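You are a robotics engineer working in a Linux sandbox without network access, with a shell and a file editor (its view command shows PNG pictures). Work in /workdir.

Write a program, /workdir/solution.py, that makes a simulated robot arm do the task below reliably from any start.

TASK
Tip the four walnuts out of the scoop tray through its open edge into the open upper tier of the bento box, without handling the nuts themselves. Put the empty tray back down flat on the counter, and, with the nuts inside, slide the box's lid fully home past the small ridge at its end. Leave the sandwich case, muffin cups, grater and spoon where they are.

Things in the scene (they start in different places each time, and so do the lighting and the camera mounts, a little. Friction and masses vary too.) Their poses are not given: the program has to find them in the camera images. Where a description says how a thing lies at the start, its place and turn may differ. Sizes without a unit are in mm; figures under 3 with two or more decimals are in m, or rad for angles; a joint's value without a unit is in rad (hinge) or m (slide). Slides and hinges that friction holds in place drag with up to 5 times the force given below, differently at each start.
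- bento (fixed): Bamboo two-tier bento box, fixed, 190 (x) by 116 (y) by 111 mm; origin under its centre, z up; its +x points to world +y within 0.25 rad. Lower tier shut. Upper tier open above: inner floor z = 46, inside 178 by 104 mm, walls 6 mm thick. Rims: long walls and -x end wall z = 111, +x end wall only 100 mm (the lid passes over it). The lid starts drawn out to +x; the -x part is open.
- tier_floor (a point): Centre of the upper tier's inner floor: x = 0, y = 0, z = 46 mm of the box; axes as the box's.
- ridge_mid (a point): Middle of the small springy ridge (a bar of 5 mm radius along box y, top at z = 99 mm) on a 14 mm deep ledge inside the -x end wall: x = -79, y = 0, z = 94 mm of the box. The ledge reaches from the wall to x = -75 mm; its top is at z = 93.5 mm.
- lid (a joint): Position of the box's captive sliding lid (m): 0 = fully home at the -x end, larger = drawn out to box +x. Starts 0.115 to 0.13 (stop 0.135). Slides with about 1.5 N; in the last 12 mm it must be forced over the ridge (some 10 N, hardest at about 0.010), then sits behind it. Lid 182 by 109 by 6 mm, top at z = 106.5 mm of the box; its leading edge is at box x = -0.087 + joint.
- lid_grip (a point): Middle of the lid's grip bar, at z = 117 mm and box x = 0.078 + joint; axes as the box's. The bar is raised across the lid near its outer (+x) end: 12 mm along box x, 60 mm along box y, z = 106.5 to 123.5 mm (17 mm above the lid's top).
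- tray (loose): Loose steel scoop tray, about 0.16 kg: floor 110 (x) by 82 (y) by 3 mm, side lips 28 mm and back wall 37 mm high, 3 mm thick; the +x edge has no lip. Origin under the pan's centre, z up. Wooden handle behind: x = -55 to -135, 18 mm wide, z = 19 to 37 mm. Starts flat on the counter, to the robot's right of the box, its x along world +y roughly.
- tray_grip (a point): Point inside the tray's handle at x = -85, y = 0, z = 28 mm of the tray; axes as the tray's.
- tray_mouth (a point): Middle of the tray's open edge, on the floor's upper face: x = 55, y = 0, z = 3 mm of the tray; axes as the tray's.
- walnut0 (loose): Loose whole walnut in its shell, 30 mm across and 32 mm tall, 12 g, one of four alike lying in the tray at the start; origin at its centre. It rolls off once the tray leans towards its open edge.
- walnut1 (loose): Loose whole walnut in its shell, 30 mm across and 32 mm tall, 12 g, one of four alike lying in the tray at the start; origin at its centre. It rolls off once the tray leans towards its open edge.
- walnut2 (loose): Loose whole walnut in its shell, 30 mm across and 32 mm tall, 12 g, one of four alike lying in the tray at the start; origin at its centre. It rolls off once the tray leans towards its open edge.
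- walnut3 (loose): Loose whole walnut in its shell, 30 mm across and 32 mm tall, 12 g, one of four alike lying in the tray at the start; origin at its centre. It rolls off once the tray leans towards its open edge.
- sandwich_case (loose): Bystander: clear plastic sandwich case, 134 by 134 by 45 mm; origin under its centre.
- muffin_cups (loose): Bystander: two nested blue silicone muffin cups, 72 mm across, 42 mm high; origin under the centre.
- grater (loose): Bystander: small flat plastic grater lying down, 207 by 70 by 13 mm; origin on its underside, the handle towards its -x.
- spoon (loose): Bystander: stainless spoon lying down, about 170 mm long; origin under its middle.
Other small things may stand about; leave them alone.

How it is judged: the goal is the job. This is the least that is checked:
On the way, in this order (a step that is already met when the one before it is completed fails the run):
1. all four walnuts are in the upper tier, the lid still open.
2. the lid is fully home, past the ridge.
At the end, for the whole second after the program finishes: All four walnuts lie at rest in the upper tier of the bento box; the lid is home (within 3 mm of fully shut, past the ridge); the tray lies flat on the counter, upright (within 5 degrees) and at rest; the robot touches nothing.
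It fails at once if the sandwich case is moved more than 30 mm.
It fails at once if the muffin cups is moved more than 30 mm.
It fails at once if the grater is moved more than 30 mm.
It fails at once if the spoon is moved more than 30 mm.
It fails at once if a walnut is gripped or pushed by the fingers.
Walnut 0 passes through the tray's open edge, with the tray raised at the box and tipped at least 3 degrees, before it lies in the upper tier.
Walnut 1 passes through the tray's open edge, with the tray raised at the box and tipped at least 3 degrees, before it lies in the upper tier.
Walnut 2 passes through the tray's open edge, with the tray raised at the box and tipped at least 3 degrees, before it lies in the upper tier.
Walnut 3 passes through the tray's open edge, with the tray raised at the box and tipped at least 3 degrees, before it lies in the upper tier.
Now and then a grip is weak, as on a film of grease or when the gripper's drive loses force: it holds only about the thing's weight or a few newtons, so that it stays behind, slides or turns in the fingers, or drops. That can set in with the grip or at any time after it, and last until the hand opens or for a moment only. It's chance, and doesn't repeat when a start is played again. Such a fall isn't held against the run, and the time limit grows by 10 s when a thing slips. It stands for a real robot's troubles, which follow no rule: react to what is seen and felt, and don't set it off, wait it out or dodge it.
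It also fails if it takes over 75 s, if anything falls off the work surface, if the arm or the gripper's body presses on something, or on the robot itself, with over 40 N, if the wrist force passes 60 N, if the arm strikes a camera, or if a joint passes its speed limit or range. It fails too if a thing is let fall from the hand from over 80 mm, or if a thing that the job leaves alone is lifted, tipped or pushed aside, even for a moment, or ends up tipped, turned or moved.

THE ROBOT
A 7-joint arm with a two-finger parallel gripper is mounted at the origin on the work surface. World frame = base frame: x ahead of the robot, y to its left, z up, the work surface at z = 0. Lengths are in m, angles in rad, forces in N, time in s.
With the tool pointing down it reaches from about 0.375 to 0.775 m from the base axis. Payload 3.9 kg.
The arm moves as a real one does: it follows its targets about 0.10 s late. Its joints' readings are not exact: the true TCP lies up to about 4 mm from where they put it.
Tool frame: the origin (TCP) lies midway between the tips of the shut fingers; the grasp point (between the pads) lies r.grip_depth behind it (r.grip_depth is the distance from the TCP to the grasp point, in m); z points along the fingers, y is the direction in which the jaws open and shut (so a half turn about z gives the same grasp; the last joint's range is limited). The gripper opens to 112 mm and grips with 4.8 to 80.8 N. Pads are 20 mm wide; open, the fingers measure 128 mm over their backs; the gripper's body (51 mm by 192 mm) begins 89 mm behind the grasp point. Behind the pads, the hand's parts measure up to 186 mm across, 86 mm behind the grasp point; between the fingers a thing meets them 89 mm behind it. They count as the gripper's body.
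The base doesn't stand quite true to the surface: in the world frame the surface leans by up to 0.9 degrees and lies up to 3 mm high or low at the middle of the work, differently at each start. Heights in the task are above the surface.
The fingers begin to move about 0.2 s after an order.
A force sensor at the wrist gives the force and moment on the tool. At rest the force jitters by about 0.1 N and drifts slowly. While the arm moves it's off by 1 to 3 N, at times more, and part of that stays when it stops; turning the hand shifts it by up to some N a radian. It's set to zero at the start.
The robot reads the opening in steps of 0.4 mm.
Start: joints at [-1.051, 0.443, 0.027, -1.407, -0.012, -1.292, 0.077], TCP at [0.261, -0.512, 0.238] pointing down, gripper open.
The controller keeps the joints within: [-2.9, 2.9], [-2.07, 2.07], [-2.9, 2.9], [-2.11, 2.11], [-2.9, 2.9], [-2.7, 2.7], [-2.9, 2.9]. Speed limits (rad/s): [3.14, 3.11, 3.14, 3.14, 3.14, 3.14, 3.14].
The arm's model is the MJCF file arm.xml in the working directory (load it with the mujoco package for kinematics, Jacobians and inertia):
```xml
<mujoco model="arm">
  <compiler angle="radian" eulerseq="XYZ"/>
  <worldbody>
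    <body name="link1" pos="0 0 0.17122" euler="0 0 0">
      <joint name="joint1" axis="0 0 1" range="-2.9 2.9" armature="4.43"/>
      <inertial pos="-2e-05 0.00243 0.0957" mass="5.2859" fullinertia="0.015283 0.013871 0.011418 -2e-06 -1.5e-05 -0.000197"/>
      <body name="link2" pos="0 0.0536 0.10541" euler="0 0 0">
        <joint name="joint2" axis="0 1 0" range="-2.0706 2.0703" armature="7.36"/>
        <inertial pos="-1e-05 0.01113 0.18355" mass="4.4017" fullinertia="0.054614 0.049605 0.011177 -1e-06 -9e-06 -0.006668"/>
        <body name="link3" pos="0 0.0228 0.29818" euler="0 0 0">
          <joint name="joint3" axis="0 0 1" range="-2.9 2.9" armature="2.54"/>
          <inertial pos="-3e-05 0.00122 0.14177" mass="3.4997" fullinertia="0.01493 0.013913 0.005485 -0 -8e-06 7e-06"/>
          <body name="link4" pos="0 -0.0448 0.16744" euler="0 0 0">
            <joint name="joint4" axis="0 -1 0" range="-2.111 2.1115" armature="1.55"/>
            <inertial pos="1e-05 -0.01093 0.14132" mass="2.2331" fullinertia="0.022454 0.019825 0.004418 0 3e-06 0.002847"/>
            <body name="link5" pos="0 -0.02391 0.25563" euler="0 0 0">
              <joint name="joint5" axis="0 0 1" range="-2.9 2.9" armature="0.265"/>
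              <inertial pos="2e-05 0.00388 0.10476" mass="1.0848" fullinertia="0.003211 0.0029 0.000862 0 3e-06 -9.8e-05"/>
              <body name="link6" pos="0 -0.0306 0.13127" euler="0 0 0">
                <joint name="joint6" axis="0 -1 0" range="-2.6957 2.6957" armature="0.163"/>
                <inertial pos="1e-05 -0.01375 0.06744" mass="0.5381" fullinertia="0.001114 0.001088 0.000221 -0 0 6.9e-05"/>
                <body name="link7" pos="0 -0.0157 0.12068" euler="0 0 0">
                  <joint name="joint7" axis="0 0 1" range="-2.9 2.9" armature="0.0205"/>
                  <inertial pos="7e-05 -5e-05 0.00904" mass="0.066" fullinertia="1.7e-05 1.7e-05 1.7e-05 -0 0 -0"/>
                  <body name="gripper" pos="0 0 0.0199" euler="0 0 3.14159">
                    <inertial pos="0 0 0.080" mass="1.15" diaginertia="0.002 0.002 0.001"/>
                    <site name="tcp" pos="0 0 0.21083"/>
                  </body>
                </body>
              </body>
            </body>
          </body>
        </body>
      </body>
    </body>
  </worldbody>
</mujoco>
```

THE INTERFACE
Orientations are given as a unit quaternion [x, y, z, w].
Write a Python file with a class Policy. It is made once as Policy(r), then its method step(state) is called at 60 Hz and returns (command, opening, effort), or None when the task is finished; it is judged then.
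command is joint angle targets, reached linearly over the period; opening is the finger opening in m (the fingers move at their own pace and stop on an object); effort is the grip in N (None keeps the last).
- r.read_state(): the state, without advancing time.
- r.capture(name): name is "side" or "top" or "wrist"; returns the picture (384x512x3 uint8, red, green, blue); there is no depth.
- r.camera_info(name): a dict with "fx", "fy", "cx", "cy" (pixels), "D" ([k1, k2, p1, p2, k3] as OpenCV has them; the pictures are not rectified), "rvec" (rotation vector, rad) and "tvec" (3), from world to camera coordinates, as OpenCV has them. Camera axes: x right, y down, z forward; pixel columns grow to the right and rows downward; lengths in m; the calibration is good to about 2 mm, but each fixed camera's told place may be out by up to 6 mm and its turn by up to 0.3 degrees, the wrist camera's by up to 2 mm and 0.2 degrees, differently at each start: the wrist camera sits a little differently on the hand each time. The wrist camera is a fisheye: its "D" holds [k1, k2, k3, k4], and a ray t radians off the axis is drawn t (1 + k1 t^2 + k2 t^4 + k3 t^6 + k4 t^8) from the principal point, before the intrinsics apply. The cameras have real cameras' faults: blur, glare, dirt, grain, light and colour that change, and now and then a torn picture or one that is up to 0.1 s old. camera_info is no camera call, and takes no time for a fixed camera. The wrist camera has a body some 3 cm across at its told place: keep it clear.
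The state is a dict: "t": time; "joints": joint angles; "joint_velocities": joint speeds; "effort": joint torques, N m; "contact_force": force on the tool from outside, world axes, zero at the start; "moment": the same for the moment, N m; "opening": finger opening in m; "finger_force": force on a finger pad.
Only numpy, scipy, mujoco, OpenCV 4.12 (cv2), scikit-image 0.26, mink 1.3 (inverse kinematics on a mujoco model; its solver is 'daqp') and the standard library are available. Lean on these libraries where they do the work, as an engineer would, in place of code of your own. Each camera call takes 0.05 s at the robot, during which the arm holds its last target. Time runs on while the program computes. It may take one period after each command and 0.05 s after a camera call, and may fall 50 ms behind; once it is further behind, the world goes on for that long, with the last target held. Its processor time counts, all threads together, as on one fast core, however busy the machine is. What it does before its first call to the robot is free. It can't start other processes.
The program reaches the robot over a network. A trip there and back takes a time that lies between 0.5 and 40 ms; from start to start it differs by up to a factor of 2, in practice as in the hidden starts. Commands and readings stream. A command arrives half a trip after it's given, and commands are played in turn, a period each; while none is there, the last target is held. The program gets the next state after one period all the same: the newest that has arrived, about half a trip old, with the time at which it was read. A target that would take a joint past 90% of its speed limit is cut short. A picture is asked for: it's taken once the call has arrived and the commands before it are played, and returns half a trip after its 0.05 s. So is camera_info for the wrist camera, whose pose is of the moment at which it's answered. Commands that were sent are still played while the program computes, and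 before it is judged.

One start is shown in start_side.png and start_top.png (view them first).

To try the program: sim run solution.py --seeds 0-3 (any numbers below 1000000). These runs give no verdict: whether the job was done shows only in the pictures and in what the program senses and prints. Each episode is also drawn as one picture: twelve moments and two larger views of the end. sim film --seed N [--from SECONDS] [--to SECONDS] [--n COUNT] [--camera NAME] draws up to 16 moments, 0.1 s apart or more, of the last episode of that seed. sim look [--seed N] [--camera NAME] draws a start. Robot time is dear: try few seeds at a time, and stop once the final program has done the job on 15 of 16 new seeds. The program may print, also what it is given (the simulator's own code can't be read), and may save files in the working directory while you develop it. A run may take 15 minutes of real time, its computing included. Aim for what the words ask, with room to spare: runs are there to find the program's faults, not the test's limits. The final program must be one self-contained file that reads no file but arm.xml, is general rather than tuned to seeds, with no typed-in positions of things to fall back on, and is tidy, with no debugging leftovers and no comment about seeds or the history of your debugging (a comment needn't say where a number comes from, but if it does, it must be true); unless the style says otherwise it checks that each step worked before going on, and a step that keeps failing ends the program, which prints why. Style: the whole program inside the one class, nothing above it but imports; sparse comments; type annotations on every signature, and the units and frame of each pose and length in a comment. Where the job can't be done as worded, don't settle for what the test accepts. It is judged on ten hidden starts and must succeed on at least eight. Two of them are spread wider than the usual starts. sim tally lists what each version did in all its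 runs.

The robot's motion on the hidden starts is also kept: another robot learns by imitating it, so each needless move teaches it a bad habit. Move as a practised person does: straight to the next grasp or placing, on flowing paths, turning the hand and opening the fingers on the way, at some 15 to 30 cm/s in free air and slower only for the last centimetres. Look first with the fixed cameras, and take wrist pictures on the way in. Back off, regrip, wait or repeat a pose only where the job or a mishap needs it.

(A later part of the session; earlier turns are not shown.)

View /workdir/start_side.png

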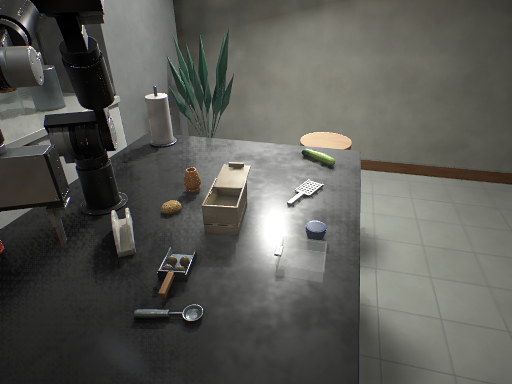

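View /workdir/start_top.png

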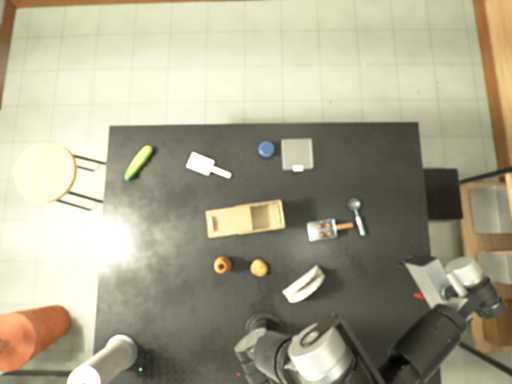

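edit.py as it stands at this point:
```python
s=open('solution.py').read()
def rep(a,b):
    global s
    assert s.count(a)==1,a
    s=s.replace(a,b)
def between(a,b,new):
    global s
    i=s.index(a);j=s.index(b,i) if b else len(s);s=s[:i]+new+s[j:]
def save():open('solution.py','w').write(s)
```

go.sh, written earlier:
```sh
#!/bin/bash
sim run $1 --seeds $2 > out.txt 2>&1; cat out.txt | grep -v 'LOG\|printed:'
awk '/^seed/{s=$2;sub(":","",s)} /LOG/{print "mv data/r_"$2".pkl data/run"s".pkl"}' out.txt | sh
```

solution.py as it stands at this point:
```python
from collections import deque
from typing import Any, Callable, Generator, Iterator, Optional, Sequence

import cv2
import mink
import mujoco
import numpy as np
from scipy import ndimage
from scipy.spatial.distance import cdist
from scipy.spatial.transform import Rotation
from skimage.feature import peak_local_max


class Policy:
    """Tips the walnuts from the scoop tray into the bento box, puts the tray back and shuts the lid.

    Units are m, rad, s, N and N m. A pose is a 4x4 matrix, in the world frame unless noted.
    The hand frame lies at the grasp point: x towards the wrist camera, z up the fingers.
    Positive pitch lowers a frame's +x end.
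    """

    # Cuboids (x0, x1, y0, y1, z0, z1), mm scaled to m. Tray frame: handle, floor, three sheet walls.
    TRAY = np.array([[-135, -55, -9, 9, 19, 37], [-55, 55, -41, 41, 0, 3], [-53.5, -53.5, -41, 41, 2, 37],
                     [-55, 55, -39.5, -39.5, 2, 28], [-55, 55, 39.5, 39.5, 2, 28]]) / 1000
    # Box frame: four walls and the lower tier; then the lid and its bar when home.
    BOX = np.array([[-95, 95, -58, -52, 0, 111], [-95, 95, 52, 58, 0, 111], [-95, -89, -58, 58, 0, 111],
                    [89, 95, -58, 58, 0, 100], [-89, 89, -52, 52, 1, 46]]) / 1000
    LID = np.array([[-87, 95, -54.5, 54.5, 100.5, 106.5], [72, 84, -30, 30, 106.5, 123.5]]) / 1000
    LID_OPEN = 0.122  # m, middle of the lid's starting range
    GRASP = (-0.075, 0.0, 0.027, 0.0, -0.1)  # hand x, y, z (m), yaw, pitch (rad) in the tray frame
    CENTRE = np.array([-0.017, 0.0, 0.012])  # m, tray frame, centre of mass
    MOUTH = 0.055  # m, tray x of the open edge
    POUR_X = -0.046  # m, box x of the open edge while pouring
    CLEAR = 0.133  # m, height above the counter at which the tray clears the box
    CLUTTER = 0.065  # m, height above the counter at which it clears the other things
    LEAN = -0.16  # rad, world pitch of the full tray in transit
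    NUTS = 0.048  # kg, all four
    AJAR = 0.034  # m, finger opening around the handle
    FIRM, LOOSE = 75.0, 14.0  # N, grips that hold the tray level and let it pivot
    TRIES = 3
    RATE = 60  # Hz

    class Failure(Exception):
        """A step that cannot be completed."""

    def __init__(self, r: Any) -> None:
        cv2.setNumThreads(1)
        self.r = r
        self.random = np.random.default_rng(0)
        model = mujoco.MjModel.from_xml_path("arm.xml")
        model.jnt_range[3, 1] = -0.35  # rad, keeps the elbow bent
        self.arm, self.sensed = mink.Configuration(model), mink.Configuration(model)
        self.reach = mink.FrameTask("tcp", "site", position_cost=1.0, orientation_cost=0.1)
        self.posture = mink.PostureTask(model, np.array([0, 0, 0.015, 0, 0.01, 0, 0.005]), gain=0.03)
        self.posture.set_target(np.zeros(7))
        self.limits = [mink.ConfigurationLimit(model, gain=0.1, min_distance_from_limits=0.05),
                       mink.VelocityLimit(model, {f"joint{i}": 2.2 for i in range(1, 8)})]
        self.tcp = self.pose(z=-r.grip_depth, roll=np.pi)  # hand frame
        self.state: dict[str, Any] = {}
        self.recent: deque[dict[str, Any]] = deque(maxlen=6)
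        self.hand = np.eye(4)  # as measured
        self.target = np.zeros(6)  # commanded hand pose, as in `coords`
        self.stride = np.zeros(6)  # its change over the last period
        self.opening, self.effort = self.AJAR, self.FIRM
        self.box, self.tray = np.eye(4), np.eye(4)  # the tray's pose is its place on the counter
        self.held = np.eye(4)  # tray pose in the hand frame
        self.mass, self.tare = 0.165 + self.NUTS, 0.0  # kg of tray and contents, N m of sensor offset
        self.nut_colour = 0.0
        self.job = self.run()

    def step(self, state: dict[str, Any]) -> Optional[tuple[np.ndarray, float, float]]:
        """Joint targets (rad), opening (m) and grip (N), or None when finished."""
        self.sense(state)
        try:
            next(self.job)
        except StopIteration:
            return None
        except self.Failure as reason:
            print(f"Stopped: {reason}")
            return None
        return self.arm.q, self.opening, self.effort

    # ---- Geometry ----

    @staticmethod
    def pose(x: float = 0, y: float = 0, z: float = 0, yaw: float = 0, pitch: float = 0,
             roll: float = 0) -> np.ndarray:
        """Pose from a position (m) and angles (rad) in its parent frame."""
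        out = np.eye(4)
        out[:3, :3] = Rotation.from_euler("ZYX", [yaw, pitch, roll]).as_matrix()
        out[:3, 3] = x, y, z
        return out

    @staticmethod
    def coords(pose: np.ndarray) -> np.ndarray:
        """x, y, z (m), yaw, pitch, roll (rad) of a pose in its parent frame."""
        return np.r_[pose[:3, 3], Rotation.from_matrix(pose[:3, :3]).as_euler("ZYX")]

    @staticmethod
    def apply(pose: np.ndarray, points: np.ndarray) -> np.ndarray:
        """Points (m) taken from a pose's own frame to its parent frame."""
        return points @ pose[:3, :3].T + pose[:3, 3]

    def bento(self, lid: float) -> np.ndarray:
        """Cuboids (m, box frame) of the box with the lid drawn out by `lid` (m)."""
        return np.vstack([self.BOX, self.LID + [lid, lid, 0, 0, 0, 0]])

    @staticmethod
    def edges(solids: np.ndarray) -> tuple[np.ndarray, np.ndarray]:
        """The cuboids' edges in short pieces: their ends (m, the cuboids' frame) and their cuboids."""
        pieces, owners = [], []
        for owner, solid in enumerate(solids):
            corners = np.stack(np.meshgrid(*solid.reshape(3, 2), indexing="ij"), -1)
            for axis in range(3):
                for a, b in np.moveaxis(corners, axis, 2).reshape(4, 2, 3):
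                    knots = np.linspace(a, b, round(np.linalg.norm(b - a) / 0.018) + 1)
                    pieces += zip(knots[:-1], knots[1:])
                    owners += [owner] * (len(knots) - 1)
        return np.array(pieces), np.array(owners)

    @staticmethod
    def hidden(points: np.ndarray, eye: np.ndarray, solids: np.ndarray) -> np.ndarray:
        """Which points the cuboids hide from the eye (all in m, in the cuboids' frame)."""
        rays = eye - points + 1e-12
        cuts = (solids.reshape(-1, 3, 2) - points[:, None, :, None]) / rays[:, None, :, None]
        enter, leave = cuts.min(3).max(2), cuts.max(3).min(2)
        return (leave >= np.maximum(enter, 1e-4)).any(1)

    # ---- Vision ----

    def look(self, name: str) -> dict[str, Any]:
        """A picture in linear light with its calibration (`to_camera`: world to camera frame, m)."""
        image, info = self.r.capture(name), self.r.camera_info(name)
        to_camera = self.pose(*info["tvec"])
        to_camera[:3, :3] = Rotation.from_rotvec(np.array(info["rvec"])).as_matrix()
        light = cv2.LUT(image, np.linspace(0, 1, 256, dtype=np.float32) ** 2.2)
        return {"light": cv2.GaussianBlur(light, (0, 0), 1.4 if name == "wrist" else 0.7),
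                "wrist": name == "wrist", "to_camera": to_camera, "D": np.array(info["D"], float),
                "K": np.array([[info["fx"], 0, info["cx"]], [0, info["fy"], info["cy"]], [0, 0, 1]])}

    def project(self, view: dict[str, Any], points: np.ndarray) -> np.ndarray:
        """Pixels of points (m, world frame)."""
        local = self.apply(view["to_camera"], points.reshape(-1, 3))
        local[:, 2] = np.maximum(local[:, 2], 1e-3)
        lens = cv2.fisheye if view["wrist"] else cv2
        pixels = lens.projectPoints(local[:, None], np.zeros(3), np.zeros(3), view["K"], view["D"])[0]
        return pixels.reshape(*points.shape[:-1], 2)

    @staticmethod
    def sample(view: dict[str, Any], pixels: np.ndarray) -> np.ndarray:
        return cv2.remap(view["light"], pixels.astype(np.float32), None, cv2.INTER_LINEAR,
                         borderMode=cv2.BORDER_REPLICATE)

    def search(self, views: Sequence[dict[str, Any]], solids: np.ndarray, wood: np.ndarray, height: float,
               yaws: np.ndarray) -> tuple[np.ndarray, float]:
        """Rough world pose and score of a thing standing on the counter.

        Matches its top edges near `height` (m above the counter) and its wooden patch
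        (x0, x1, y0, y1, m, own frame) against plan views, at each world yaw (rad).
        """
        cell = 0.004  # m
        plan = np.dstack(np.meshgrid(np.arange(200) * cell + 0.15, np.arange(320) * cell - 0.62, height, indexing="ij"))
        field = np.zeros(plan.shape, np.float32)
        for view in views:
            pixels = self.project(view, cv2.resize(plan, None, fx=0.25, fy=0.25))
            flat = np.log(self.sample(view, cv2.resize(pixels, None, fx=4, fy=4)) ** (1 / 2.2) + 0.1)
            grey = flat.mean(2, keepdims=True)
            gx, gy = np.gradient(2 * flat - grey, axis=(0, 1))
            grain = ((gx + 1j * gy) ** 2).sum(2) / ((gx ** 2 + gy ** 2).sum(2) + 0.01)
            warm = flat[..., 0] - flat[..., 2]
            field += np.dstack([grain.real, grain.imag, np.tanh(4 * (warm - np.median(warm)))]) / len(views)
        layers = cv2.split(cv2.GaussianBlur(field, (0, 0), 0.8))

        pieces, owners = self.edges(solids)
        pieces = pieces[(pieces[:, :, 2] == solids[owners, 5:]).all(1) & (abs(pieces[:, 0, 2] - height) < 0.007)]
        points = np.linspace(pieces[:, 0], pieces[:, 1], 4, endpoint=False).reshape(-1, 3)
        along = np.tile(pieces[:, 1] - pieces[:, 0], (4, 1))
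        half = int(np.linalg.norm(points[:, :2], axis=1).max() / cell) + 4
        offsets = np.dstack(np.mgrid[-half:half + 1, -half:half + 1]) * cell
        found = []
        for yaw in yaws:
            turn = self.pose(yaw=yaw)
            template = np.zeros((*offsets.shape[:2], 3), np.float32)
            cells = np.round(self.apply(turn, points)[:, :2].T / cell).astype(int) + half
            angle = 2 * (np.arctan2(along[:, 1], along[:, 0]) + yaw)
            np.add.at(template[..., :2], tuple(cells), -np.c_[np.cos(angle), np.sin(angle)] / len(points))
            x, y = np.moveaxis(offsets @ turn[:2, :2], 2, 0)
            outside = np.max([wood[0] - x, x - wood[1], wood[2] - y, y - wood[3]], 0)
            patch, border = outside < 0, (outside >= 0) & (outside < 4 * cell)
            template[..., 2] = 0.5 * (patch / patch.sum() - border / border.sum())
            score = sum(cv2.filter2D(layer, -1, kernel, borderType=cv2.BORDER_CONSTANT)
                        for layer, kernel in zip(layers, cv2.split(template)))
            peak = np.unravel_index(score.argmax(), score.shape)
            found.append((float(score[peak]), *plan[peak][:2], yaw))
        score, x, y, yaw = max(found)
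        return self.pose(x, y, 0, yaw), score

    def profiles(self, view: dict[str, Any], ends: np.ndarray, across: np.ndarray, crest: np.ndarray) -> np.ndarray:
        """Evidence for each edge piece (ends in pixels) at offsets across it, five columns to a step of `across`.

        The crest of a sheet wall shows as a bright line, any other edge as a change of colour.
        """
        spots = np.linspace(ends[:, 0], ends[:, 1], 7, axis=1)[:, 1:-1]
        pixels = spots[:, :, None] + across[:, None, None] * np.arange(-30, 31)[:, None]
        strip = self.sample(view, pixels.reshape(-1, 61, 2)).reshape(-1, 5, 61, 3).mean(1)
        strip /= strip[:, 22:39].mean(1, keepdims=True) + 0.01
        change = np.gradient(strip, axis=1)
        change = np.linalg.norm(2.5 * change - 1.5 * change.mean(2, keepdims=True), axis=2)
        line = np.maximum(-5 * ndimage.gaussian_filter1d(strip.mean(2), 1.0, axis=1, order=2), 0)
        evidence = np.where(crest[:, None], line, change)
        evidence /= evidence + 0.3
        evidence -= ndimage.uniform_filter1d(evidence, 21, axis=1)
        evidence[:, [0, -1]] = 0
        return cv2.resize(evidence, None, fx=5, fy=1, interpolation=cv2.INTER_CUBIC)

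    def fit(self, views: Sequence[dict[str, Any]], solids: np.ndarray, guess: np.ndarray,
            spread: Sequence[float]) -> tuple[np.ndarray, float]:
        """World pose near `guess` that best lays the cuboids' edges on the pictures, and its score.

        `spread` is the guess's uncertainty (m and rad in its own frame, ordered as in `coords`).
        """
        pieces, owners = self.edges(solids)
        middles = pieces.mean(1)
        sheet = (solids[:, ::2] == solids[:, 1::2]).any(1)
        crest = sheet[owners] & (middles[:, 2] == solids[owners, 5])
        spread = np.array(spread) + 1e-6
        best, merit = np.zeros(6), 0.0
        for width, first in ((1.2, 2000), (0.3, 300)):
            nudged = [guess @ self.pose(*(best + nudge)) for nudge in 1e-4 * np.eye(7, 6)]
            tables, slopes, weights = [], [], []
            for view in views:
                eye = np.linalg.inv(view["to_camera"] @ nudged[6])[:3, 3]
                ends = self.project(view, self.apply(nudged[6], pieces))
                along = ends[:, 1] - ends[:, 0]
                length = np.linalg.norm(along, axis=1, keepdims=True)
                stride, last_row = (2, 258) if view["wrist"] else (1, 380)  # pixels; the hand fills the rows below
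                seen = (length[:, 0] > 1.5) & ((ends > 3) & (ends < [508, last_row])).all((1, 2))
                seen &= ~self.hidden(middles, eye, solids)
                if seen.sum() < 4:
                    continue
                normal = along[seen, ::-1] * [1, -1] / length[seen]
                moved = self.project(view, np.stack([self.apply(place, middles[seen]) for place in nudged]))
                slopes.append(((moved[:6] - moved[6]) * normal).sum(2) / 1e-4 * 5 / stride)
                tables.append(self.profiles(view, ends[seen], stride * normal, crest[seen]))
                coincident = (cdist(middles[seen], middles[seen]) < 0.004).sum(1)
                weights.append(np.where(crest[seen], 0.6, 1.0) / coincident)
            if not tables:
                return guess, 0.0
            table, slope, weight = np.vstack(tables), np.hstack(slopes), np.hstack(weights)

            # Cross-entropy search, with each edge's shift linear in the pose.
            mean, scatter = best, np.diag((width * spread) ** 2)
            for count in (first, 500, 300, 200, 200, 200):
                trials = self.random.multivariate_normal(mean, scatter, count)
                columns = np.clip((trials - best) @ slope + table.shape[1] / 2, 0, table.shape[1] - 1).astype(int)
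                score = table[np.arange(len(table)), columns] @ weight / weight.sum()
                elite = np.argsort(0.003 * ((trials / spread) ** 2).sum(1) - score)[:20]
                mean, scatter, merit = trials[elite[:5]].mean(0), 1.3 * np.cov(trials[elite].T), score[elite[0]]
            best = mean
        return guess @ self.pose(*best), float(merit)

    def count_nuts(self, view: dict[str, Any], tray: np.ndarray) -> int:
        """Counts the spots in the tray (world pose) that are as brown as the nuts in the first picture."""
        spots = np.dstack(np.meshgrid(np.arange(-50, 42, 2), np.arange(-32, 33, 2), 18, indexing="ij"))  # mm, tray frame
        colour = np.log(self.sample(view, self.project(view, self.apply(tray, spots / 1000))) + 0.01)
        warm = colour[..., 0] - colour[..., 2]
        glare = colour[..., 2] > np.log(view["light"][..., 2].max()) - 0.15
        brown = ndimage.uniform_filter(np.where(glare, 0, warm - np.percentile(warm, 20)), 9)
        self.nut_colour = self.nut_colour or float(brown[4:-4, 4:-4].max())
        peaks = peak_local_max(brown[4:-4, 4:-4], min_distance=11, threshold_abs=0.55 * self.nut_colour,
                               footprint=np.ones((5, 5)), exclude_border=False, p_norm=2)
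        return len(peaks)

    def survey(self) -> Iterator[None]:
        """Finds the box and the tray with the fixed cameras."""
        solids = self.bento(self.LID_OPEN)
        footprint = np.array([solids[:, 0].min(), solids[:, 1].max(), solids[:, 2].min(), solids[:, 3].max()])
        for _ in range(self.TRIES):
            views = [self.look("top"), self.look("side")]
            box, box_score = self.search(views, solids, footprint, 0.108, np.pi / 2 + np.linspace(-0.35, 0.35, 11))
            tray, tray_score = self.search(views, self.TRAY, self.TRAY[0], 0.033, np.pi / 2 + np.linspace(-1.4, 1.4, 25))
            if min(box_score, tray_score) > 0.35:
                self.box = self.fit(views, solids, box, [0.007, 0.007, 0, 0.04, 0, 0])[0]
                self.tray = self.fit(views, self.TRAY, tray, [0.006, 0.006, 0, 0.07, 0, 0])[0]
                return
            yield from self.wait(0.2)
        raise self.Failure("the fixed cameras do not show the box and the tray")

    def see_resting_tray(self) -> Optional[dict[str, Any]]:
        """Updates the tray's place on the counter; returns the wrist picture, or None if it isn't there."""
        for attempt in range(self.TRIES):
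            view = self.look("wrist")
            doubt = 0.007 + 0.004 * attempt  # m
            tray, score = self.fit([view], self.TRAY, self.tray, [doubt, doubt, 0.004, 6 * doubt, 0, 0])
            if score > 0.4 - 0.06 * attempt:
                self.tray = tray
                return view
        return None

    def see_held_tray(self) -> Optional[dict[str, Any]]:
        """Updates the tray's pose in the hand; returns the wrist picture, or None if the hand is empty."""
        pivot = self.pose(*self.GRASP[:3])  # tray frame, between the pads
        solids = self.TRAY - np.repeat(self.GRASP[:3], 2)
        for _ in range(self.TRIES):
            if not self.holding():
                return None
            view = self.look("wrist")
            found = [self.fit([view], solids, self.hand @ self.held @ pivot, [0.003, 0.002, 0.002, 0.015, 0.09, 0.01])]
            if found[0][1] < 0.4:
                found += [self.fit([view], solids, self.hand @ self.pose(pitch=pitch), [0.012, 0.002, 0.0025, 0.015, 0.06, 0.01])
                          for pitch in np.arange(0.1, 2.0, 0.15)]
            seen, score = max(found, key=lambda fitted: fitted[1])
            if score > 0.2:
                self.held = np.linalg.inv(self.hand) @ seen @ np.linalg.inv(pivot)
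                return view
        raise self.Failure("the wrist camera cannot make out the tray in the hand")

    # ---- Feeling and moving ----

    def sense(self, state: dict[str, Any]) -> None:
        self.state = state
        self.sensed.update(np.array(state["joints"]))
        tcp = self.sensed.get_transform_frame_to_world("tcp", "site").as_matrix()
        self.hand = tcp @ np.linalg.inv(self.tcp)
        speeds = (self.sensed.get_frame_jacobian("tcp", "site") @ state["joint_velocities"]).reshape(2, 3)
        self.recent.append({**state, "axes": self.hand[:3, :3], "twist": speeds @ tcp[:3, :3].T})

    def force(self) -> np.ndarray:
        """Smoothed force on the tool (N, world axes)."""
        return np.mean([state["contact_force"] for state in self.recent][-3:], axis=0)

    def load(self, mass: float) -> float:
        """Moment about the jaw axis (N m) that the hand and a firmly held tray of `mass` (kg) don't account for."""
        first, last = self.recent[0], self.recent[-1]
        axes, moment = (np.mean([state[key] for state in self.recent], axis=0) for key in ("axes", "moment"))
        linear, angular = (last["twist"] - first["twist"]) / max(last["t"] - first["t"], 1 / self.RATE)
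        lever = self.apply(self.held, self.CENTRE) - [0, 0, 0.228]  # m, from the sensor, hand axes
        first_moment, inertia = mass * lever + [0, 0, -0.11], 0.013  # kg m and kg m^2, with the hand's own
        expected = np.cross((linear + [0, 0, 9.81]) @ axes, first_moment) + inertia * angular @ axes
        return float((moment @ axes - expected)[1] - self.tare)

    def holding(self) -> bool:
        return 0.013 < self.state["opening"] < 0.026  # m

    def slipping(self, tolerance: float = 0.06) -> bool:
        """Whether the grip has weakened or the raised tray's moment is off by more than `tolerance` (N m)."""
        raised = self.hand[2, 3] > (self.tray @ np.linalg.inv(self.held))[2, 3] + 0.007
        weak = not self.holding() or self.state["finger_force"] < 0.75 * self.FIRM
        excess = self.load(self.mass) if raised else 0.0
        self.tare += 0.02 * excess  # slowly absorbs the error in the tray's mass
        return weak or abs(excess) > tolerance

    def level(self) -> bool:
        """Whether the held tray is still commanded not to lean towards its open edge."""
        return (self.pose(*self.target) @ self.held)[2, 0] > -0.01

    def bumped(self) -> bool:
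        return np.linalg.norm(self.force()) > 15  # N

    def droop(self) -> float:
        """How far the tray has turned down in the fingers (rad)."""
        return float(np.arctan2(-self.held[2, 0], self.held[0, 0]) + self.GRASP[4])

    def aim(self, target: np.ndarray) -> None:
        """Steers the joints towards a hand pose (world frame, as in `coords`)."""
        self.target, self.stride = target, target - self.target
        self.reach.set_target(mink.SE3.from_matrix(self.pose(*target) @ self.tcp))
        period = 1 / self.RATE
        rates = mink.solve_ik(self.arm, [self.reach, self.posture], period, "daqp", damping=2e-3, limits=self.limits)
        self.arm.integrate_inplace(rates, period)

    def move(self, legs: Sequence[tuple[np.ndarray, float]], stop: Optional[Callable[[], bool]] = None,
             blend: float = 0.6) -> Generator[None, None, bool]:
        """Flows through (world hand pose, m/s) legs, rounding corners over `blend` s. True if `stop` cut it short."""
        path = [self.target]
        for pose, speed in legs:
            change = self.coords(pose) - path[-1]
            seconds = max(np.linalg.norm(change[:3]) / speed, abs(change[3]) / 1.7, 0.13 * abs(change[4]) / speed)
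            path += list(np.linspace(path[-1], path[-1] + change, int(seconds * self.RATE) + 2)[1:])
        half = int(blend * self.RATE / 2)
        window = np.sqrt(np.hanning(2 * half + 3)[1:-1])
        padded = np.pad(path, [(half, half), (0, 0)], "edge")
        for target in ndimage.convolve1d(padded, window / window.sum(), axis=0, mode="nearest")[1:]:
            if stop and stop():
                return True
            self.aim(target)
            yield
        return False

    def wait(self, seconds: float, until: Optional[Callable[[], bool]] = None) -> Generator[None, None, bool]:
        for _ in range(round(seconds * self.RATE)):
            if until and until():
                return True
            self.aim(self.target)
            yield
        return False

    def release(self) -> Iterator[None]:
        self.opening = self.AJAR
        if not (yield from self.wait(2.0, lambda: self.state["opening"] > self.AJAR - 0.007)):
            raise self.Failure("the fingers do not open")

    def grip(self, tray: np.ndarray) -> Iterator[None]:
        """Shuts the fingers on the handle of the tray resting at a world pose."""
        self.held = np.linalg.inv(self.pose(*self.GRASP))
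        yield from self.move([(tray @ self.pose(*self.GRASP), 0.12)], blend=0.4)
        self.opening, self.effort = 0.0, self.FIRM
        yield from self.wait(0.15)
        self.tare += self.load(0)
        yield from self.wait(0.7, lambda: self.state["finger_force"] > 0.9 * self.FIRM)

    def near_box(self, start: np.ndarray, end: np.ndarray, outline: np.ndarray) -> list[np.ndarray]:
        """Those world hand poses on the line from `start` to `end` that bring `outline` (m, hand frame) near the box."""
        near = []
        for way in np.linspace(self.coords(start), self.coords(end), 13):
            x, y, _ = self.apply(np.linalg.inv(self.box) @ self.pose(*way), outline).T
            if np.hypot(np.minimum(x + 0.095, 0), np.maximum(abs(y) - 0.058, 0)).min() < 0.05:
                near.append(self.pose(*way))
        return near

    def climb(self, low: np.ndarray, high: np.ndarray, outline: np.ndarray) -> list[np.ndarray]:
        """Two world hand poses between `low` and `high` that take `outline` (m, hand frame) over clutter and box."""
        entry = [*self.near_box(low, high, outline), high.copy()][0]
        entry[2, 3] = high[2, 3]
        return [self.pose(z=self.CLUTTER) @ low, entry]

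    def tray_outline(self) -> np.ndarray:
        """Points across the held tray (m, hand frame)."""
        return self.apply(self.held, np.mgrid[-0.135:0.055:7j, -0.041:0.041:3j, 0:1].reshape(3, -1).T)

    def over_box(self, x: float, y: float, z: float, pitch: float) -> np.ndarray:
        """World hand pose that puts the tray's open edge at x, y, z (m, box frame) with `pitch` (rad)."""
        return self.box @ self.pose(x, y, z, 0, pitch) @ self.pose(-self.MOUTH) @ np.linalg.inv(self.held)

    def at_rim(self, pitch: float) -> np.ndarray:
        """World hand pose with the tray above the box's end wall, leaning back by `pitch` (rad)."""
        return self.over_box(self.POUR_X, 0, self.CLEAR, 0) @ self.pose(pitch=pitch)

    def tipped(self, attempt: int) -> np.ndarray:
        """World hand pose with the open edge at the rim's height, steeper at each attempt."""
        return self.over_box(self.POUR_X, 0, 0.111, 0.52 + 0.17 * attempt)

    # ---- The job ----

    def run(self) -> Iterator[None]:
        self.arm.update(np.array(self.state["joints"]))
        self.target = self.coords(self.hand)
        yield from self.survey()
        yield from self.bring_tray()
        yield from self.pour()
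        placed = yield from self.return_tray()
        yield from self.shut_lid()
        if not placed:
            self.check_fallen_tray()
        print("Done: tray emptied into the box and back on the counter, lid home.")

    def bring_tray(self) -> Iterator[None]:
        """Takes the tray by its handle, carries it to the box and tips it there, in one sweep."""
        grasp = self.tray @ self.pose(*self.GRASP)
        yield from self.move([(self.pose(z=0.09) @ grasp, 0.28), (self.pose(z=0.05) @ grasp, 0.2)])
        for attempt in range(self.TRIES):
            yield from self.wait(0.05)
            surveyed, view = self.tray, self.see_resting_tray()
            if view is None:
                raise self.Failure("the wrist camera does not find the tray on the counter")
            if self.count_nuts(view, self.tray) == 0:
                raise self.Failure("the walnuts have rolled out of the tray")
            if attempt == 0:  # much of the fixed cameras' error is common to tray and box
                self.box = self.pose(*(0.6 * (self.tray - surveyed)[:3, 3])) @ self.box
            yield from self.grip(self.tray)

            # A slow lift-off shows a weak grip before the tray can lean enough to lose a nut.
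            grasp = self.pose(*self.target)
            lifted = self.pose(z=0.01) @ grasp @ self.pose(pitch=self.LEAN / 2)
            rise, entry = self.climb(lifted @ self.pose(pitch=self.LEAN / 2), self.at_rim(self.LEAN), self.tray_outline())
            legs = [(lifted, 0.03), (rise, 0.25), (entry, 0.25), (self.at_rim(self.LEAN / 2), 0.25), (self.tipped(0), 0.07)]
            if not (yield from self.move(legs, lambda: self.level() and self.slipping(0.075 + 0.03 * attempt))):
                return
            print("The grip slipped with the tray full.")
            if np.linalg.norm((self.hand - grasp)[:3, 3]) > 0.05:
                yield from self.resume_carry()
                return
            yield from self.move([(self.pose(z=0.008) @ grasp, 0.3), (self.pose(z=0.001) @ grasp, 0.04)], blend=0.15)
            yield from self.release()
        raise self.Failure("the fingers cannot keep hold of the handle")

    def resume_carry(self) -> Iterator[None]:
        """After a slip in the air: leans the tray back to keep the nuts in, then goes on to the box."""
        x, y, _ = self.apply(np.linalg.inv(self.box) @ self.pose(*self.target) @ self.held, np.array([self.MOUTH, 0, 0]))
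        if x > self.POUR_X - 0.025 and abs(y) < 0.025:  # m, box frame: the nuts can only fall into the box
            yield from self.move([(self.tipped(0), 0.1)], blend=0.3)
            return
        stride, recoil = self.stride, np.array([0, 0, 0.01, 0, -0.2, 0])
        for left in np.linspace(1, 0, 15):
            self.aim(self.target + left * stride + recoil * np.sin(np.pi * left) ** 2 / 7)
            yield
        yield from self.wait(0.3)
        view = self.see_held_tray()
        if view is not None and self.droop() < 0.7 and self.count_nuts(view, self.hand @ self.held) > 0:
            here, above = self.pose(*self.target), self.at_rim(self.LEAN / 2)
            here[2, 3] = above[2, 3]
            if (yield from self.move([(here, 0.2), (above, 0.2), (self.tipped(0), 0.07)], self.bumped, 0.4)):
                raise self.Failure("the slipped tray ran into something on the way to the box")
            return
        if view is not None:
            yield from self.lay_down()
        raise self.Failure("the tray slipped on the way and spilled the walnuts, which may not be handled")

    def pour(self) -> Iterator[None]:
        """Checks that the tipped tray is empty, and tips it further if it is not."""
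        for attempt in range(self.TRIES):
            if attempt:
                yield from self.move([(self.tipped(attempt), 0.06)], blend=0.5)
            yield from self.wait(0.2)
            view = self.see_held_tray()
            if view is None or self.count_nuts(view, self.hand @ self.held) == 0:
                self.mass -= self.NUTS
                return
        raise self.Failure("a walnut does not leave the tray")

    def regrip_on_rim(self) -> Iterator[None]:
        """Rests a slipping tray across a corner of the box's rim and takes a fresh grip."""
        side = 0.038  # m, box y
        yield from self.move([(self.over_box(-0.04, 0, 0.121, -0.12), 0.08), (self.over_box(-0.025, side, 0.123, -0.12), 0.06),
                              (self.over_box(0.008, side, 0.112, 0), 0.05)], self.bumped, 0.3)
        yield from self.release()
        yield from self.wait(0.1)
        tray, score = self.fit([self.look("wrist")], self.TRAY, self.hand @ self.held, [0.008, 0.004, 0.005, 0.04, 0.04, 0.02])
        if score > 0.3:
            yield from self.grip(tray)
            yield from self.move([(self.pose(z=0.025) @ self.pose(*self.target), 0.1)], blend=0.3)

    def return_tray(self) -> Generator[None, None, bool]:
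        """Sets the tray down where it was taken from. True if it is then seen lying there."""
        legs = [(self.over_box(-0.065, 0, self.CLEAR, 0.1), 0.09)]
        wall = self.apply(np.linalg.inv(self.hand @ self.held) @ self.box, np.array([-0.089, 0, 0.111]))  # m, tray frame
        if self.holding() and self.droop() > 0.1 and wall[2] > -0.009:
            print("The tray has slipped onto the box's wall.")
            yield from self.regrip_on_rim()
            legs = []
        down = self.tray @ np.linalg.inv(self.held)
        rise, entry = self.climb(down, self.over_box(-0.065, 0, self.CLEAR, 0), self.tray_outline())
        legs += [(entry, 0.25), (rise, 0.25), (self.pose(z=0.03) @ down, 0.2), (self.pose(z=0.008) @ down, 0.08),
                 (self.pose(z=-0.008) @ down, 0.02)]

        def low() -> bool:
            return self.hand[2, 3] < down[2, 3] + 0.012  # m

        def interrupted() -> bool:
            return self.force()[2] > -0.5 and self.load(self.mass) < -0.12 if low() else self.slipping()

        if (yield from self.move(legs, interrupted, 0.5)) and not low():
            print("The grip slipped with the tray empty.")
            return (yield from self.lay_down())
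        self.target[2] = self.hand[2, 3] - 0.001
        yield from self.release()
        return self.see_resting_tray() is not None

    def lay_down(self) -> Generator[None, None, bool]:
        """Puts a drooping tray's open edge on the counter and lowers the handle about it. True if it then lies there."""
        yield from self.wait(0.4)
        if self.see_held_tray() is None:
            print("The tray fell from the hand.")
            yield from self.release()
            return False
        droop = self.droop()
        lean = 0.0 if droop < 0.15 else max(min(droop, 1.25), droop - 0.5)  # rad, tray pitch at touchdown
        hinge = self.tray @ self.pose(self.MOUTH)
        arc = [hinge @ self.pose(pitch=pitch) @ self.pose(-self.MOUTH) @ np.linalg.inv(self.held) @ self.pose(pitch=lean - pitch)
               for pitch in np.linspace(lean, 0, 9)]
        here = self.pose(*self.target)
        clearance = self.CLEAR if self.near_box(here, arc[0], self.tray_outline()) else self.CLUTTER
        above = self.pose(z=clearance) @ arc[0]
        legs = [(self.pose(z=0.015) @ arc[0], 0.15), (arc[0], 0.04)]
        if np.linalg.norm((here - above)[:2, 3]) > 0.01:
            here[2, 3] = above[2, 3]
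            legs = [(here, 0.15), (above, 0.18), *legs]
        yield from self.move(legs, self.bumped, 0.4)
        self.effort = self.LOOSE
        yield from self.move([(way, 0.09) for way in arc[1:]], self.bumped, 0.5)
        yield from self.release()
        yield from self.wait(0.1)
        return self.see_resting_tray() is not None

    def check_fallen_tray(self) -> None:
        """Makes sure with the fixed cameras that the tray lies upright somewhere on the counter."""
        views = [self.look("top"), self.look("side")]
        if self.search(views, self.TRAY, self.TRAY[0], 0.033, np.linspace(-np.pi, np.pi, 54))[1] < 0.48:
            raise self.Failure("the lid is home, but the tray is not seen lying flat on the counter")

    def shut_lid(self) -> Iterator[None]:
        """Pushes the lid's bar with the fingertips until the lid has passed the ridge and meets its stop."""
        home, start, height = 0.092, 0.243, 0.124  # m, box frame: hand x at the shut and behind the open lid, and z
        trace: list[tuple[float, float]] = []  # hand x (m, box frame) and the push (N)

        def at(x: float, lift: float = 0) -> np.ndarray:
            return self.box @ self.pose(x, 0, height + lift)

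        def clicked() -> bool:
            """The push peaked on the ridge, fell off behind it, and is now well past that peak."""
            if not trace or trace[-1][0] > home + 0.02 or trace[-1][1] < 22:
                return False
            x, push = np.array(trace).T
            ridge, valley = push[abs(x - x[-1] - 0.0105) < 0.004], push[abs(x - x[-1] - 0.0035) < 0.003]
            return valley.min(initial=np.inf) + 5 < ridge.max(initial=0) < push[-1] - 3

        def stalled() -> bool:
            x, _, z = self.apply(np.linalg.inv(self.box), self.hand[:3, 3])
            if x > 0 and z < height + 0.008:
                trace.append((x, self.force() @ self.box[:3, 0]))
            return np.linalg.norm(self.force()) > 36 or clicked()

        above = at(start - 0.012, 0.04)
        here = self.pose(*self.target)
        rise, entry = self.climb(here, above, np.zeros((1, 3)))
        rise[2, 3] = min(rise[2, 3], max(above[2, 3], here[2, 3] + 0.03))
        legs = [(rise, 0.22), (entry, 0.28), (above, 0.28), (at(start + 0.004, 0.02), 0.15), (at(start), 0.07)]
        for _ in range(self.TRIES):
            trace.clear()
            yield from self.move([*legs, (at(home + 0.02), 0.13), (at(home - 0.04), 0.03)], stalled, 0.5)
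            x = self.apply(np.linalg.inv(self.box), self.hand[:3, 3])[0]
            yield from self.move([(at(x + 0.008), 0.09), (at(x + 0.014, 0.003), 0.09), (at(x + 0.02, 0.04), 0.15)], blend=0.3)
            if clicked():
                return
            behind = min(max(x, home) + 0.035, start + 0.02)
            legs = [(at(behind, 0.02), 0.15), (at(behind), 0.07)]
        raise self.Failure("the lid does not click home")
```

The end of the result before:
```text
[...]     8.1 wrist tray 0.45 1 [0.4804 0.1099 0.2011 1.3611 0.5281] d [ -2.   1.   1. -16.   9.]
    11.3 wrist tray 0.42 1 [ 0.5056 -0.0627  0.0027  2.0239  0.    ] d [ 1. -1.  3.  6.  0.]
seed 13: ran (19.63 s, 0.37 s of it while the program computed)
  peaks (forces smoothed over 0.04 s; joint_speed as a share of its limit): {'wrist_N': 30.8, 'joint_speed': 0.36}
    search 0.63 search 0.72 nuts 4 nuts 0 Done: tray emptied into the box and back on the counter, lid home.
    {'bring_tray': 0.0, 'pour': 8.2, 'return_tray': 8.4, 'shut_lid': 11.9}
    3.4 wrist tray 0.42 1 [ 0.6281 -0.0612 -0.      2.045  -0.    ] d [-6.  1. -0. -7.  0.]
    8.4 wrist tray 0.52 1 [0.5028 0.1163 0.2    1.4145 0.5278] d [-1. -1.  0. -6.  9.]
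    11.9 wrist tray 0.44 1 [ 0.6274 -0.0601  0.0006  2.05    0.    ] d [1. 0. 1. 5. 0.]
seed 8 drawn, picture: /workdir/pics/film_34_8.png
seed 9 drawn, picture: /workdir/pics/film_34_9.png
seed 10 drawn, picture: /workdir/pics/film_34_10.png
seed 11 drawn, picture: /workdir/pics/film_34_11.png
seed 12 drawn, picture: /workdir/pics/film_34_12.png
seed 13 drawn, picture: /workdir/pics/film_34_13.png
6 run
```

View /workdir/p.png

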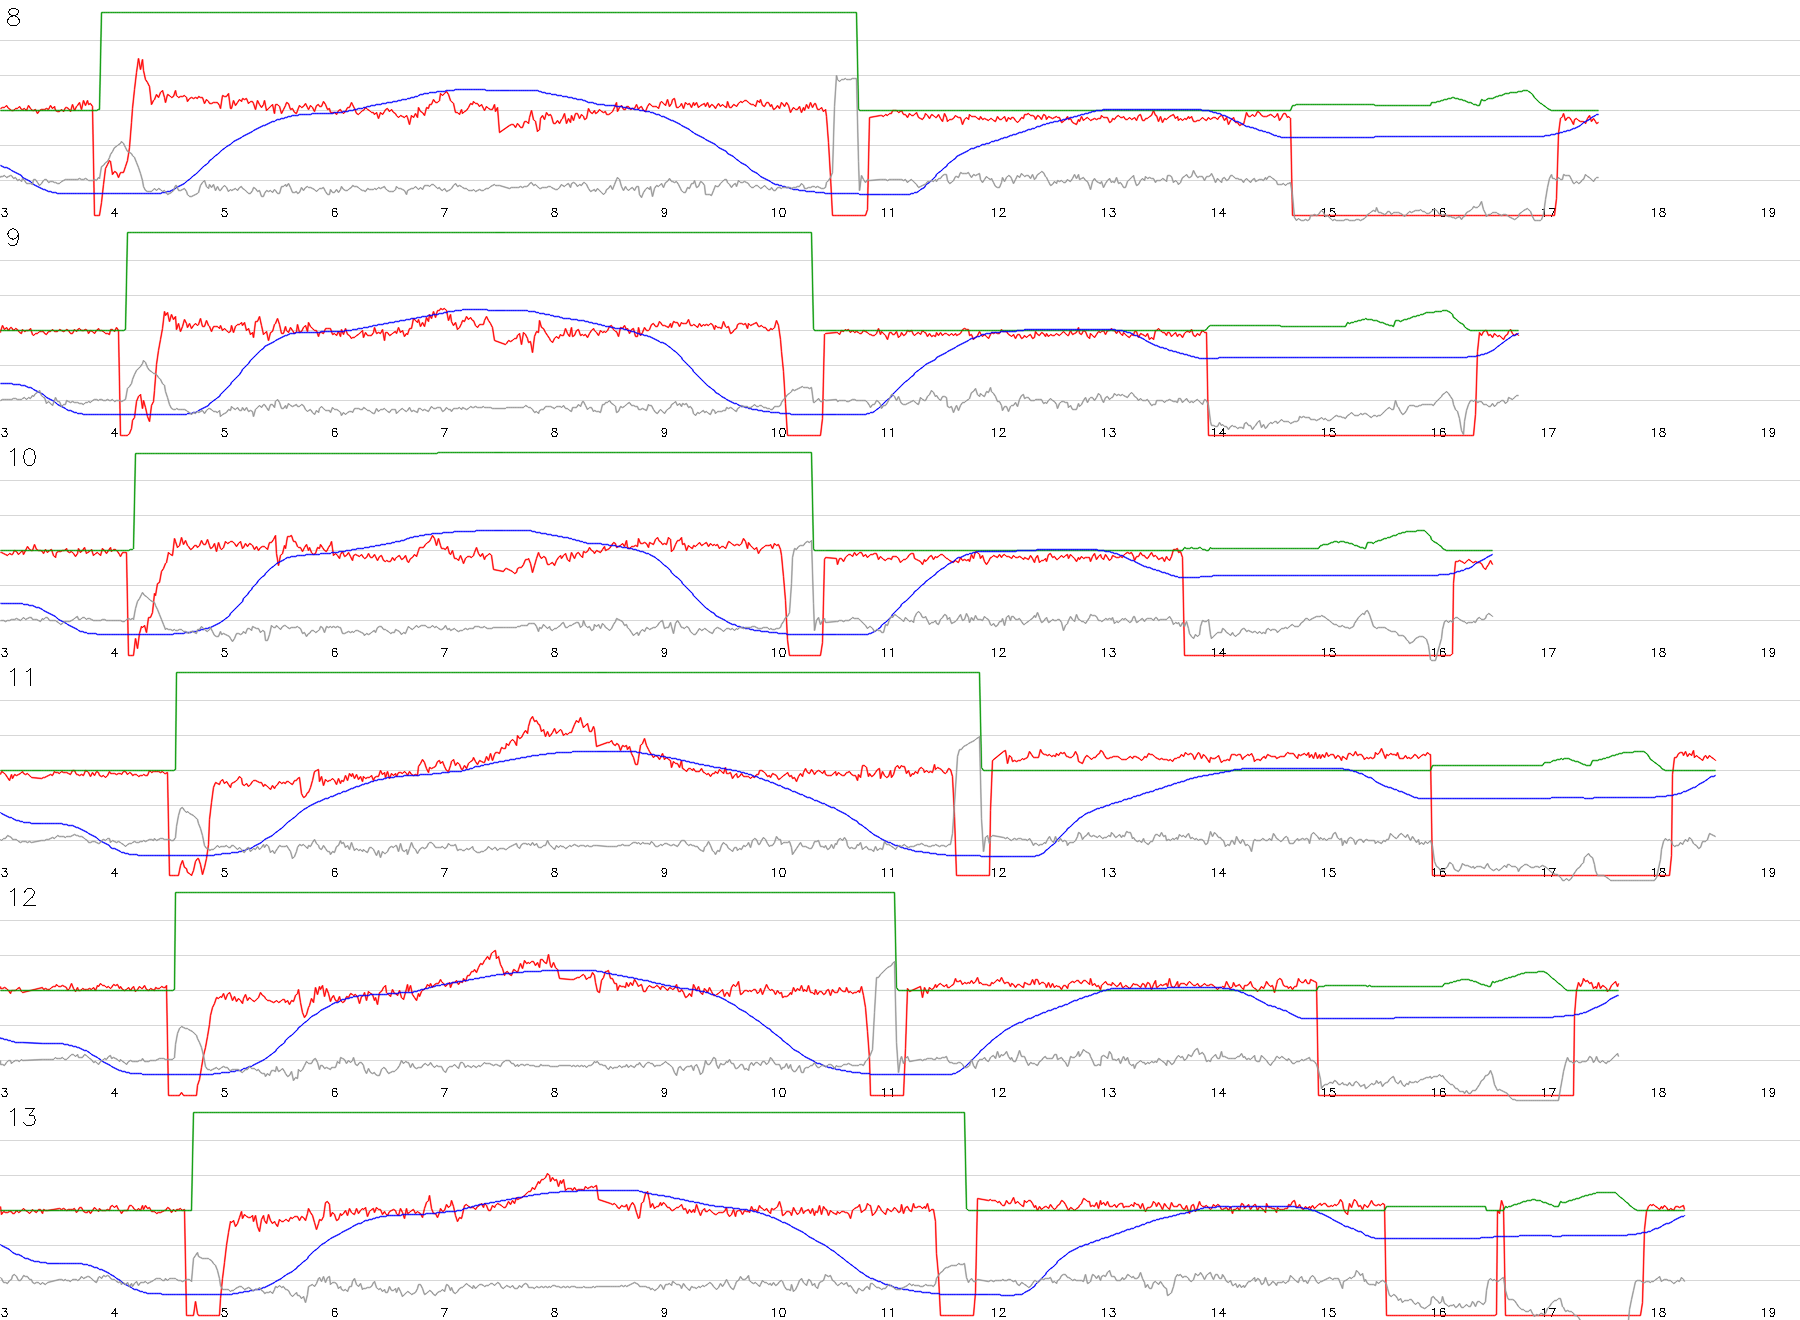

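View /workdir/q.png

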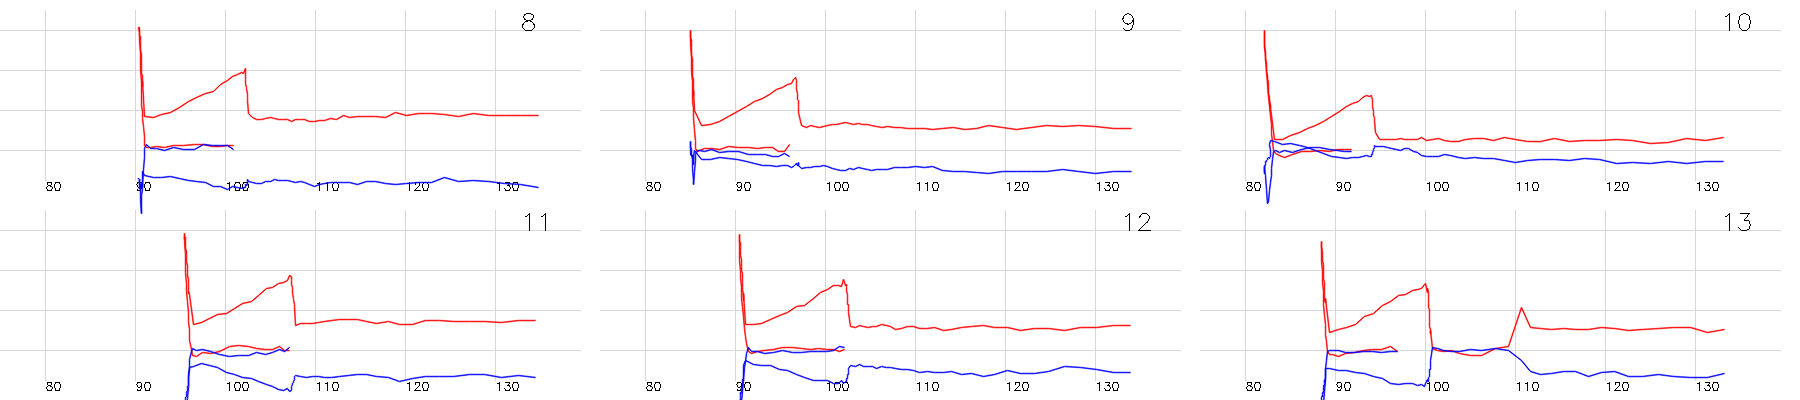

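```bash
cd /workdir; python - <<'E'
from edit import *
rep("0.4 - 0.06 * attempt","0.32 - 0.04 * attempt")
rep("found[0][1] < 0.4:","found[0][1] < 0.38:")
rep("        self.tare += 0.02 * excess  # slowly absorbs the error in the tray's mass\n","        self.mass += 0.025 * excess * (self.load(0) - self.load(1))  # slowly learns the tray's mass\n")
rep("""(self.pose(z=0.03) @ down, 0.2), (self.pose(z=0.008) @ down, 0.08),
                 (self.pose(z=-0.008) @ down, 0.02)]""","""(self.pose(z=0.025) @ down, 0.2), (self.pose(z=0.005) @ down, 0.07),
                 (self.pose(z=-0.008) @ down, 0.012)]""")
rep("self.target[2] = self.hand[2, 3] - 0.001","self.target[2] = self.hand[2, 3]")
rep("0.092, 0.243, 0.124","0.091, 0.243, 0.126")
rep("trace[-1][0] > home + 0.02 or trace[-1][1] < 22","trace[-1][0] > home + 0.025 or trace[-1][1] < 25")
between("        above = at(start - 0.012",None,'''        def over_bar() -> list[tuple[np.ndarray, float]]:
            return [(at(start - 0.012, 0.04), 0.28), (at(start + 0.004, 0.02), 0.15), (at(start), 0.07)]

        rise, entry = self.climb(self.pose(*self.target), over_bar()[0][0], np.zeros((1, 3)))
        legs = [(rise, 0.22), (entry, 0.28)] if rise[2, 3] < entry[2, 3] else [(entry, 0.2)]
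        for _ in range(self.TRIES):
            trace.clear()
            legs += [*over_bar(), (at(home + 0.02), 0.13), (at(home - 0.04), 0.03)]
            resisted = yield from self.move(legs, stalled, 0.5)
            x = self.apply(np.linalg.inv(self.box), self.hand[:3, 3])[0]
            yield from self.move([(at(x + 0.008), 0.09), (at(x + 0.014, 0.003), 0.09), (at(x + 0.02, 0.04), 0.15)], blend=0.3)
            if clicked():
                return
            legs = []
            height += 0.003 if resisted else -0.007  # the fingertips caught on the lid, or passed over the bar
        raise self.Failure("the lid does not click home")
''')
save()
E
cat > inj.sh <<'E'
#!/bin/bash
# seed, delay after grip, duration, opening during fault
cat solution.py devtail.py > inj$1.py; cat >> inj$1.py <<X
    def inject(s,o):
        t=s.state['t']
        if not s.weak and s.state['finger_force']>60:s.weak=t
        if s.weak>0 and o[1]>0:s.weak=-1
        if s.weak>0 and $2<=t-s.weak<$2+$3:return o[0],$4,4.8
        return o
X
./go.sh inj$1.py $1 | grep -v ' side '
E
chmod +x inj.sh; ./inj.sh 0 0 99 0;  ./inj.sh 14 2.7 99 0.0178; ./inj.sh 15 5.3 99 0.0178
```

```text
seed 0: ran (24.71 s, 0.62 s of it while the program computed)
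  peaks (forces smoothed over 0.04 s; joint_speed as a share of its limit): {'wrist_N': 35.26, 'joint_speed': 0.31}
    search 0.60 search 0.66 nuts 4 The grip slipped with the tray full.
    nuts 4 nuts 3 nuts 0 Done: tray emptied into the box and back on the counter, lid home.
    {'bring_tray': 0.0, 'pour': 9.0, 'return_tray': 13.5, 'shut_lid': 17.4}
    3.0 wrist tray 0.35 1 [ 0.5165 -0.091   0.001   1.273  -0.    ] d [ -3.  -2.   1. -23.  -0.]
    5.0 wrist tray 0.32 1 [ 0.5162 -0.0899  0.0032  1.2677 -0.    ] d [ 1.  1.  2. -5. -0.]
    9.2 wrist tray 0.35 14 [ 0.409  -0.0303  0.1957 -1.8229  0.8969] d [  1.   1.   5.  -6. -73.]
    13.5 wrist tray 0.41 14 [ 0.4081 -0.0291  0.2142  1.2664 -0.9587] d [ -2.   3.   6. -19. -73.]
    17.4 wrist tray 0.39 1 [ 0.518  -0.0908  0.0075  1.2698 -0.    ] d [-0. -2.  4.  2.  0.]
seed 0 drawn, picture: /workdir/pics/film_35_0.png
1 run
seed 14: ran (22.92 s, 0.38 s of it while the program computed)
  peaks (forces smoothed over 0.04 s; joint_speed as a share of its limit): {'wrist_N': 30.21, 'joint_speed': 0.36}
    search 0.64 search 0.75 nuts 4 nuts 0 The tray has slipped onto the box's wall.
    Done: tray emptied into the box and back on the counter, lid home.
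    {'bring_tray': 0.0, 'pour': 7.6, 'return_tray': 7.8, 'shut_lid': 15.5}
    3.2 wrist tray 0.41 1 [ 0.5506 -0.0687 -0.002   2.0264  0.    ] d [ -3.  -1.  -2. -31.  -0.]
    7.8 wrist tray 0.46 1 [ 0.5488 -0.0049  0.1984  1.6595  0.6987] d [ -1.   1.  -0. -15. 180.]
    11.3 wrist tray 0.53 1 [ 0.5002  0.0894  0.1095  1.6906 -0.0068] d [  0.  -0.  -1.  11. -10.]
    15.5 wrist tray 0.41 1 [ 0.5514 -0.0681 -0.0005  2.0195  0.    ] d [ 0. -1.  2. -7.  0.]
seed 14 drawn, picture: /workdir/pics/film_36_14.png
1 run
seed 15: ran (21.24 s, 0.36 s of it while the program computed)
  peaks (forces smoothed over 0.04 s; joint_speed as a share of its limit): {'wrist_N': 35.76, 'joint_speed': 0.35}
    search 0.65 search 0.80 nuts 4 nuts 0 The grip slipped with the tray empty.
    Done: tray emptied into the box and back on the counter, lid home.
    {'bring_tray': 0.0, 'pour': 8.0, 'return_tray': 8.2, 'shut_lid': 13.4}
    3.3 wrist tray 0.43 1 [ 0.5718 -0.051  -0.0011  1.9827 -0.    ] d [ -1.   3.  -1. -20.   0.]
    8.2 wrist tray 0.47 1 [0.4749 0.0999 0.1992 1.3174 0.5299] d [-1.  1.  0. -4. 11.]
    9.1 wrist tray 0.44 1 [0.4725 0.0884 0.1877 1.3136 0.6032] d [  2.   1.  -2.  -6. 197.]
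    13.4 wrist tray 0.45 1 [ 0.5695 -0.0459  0.0006  1.9904 -0.    ] d [ 6.  0.  2.  8. -0.]
seed 15 drawn, picture: /workdir/pics/film_37_15.png
1 run
```

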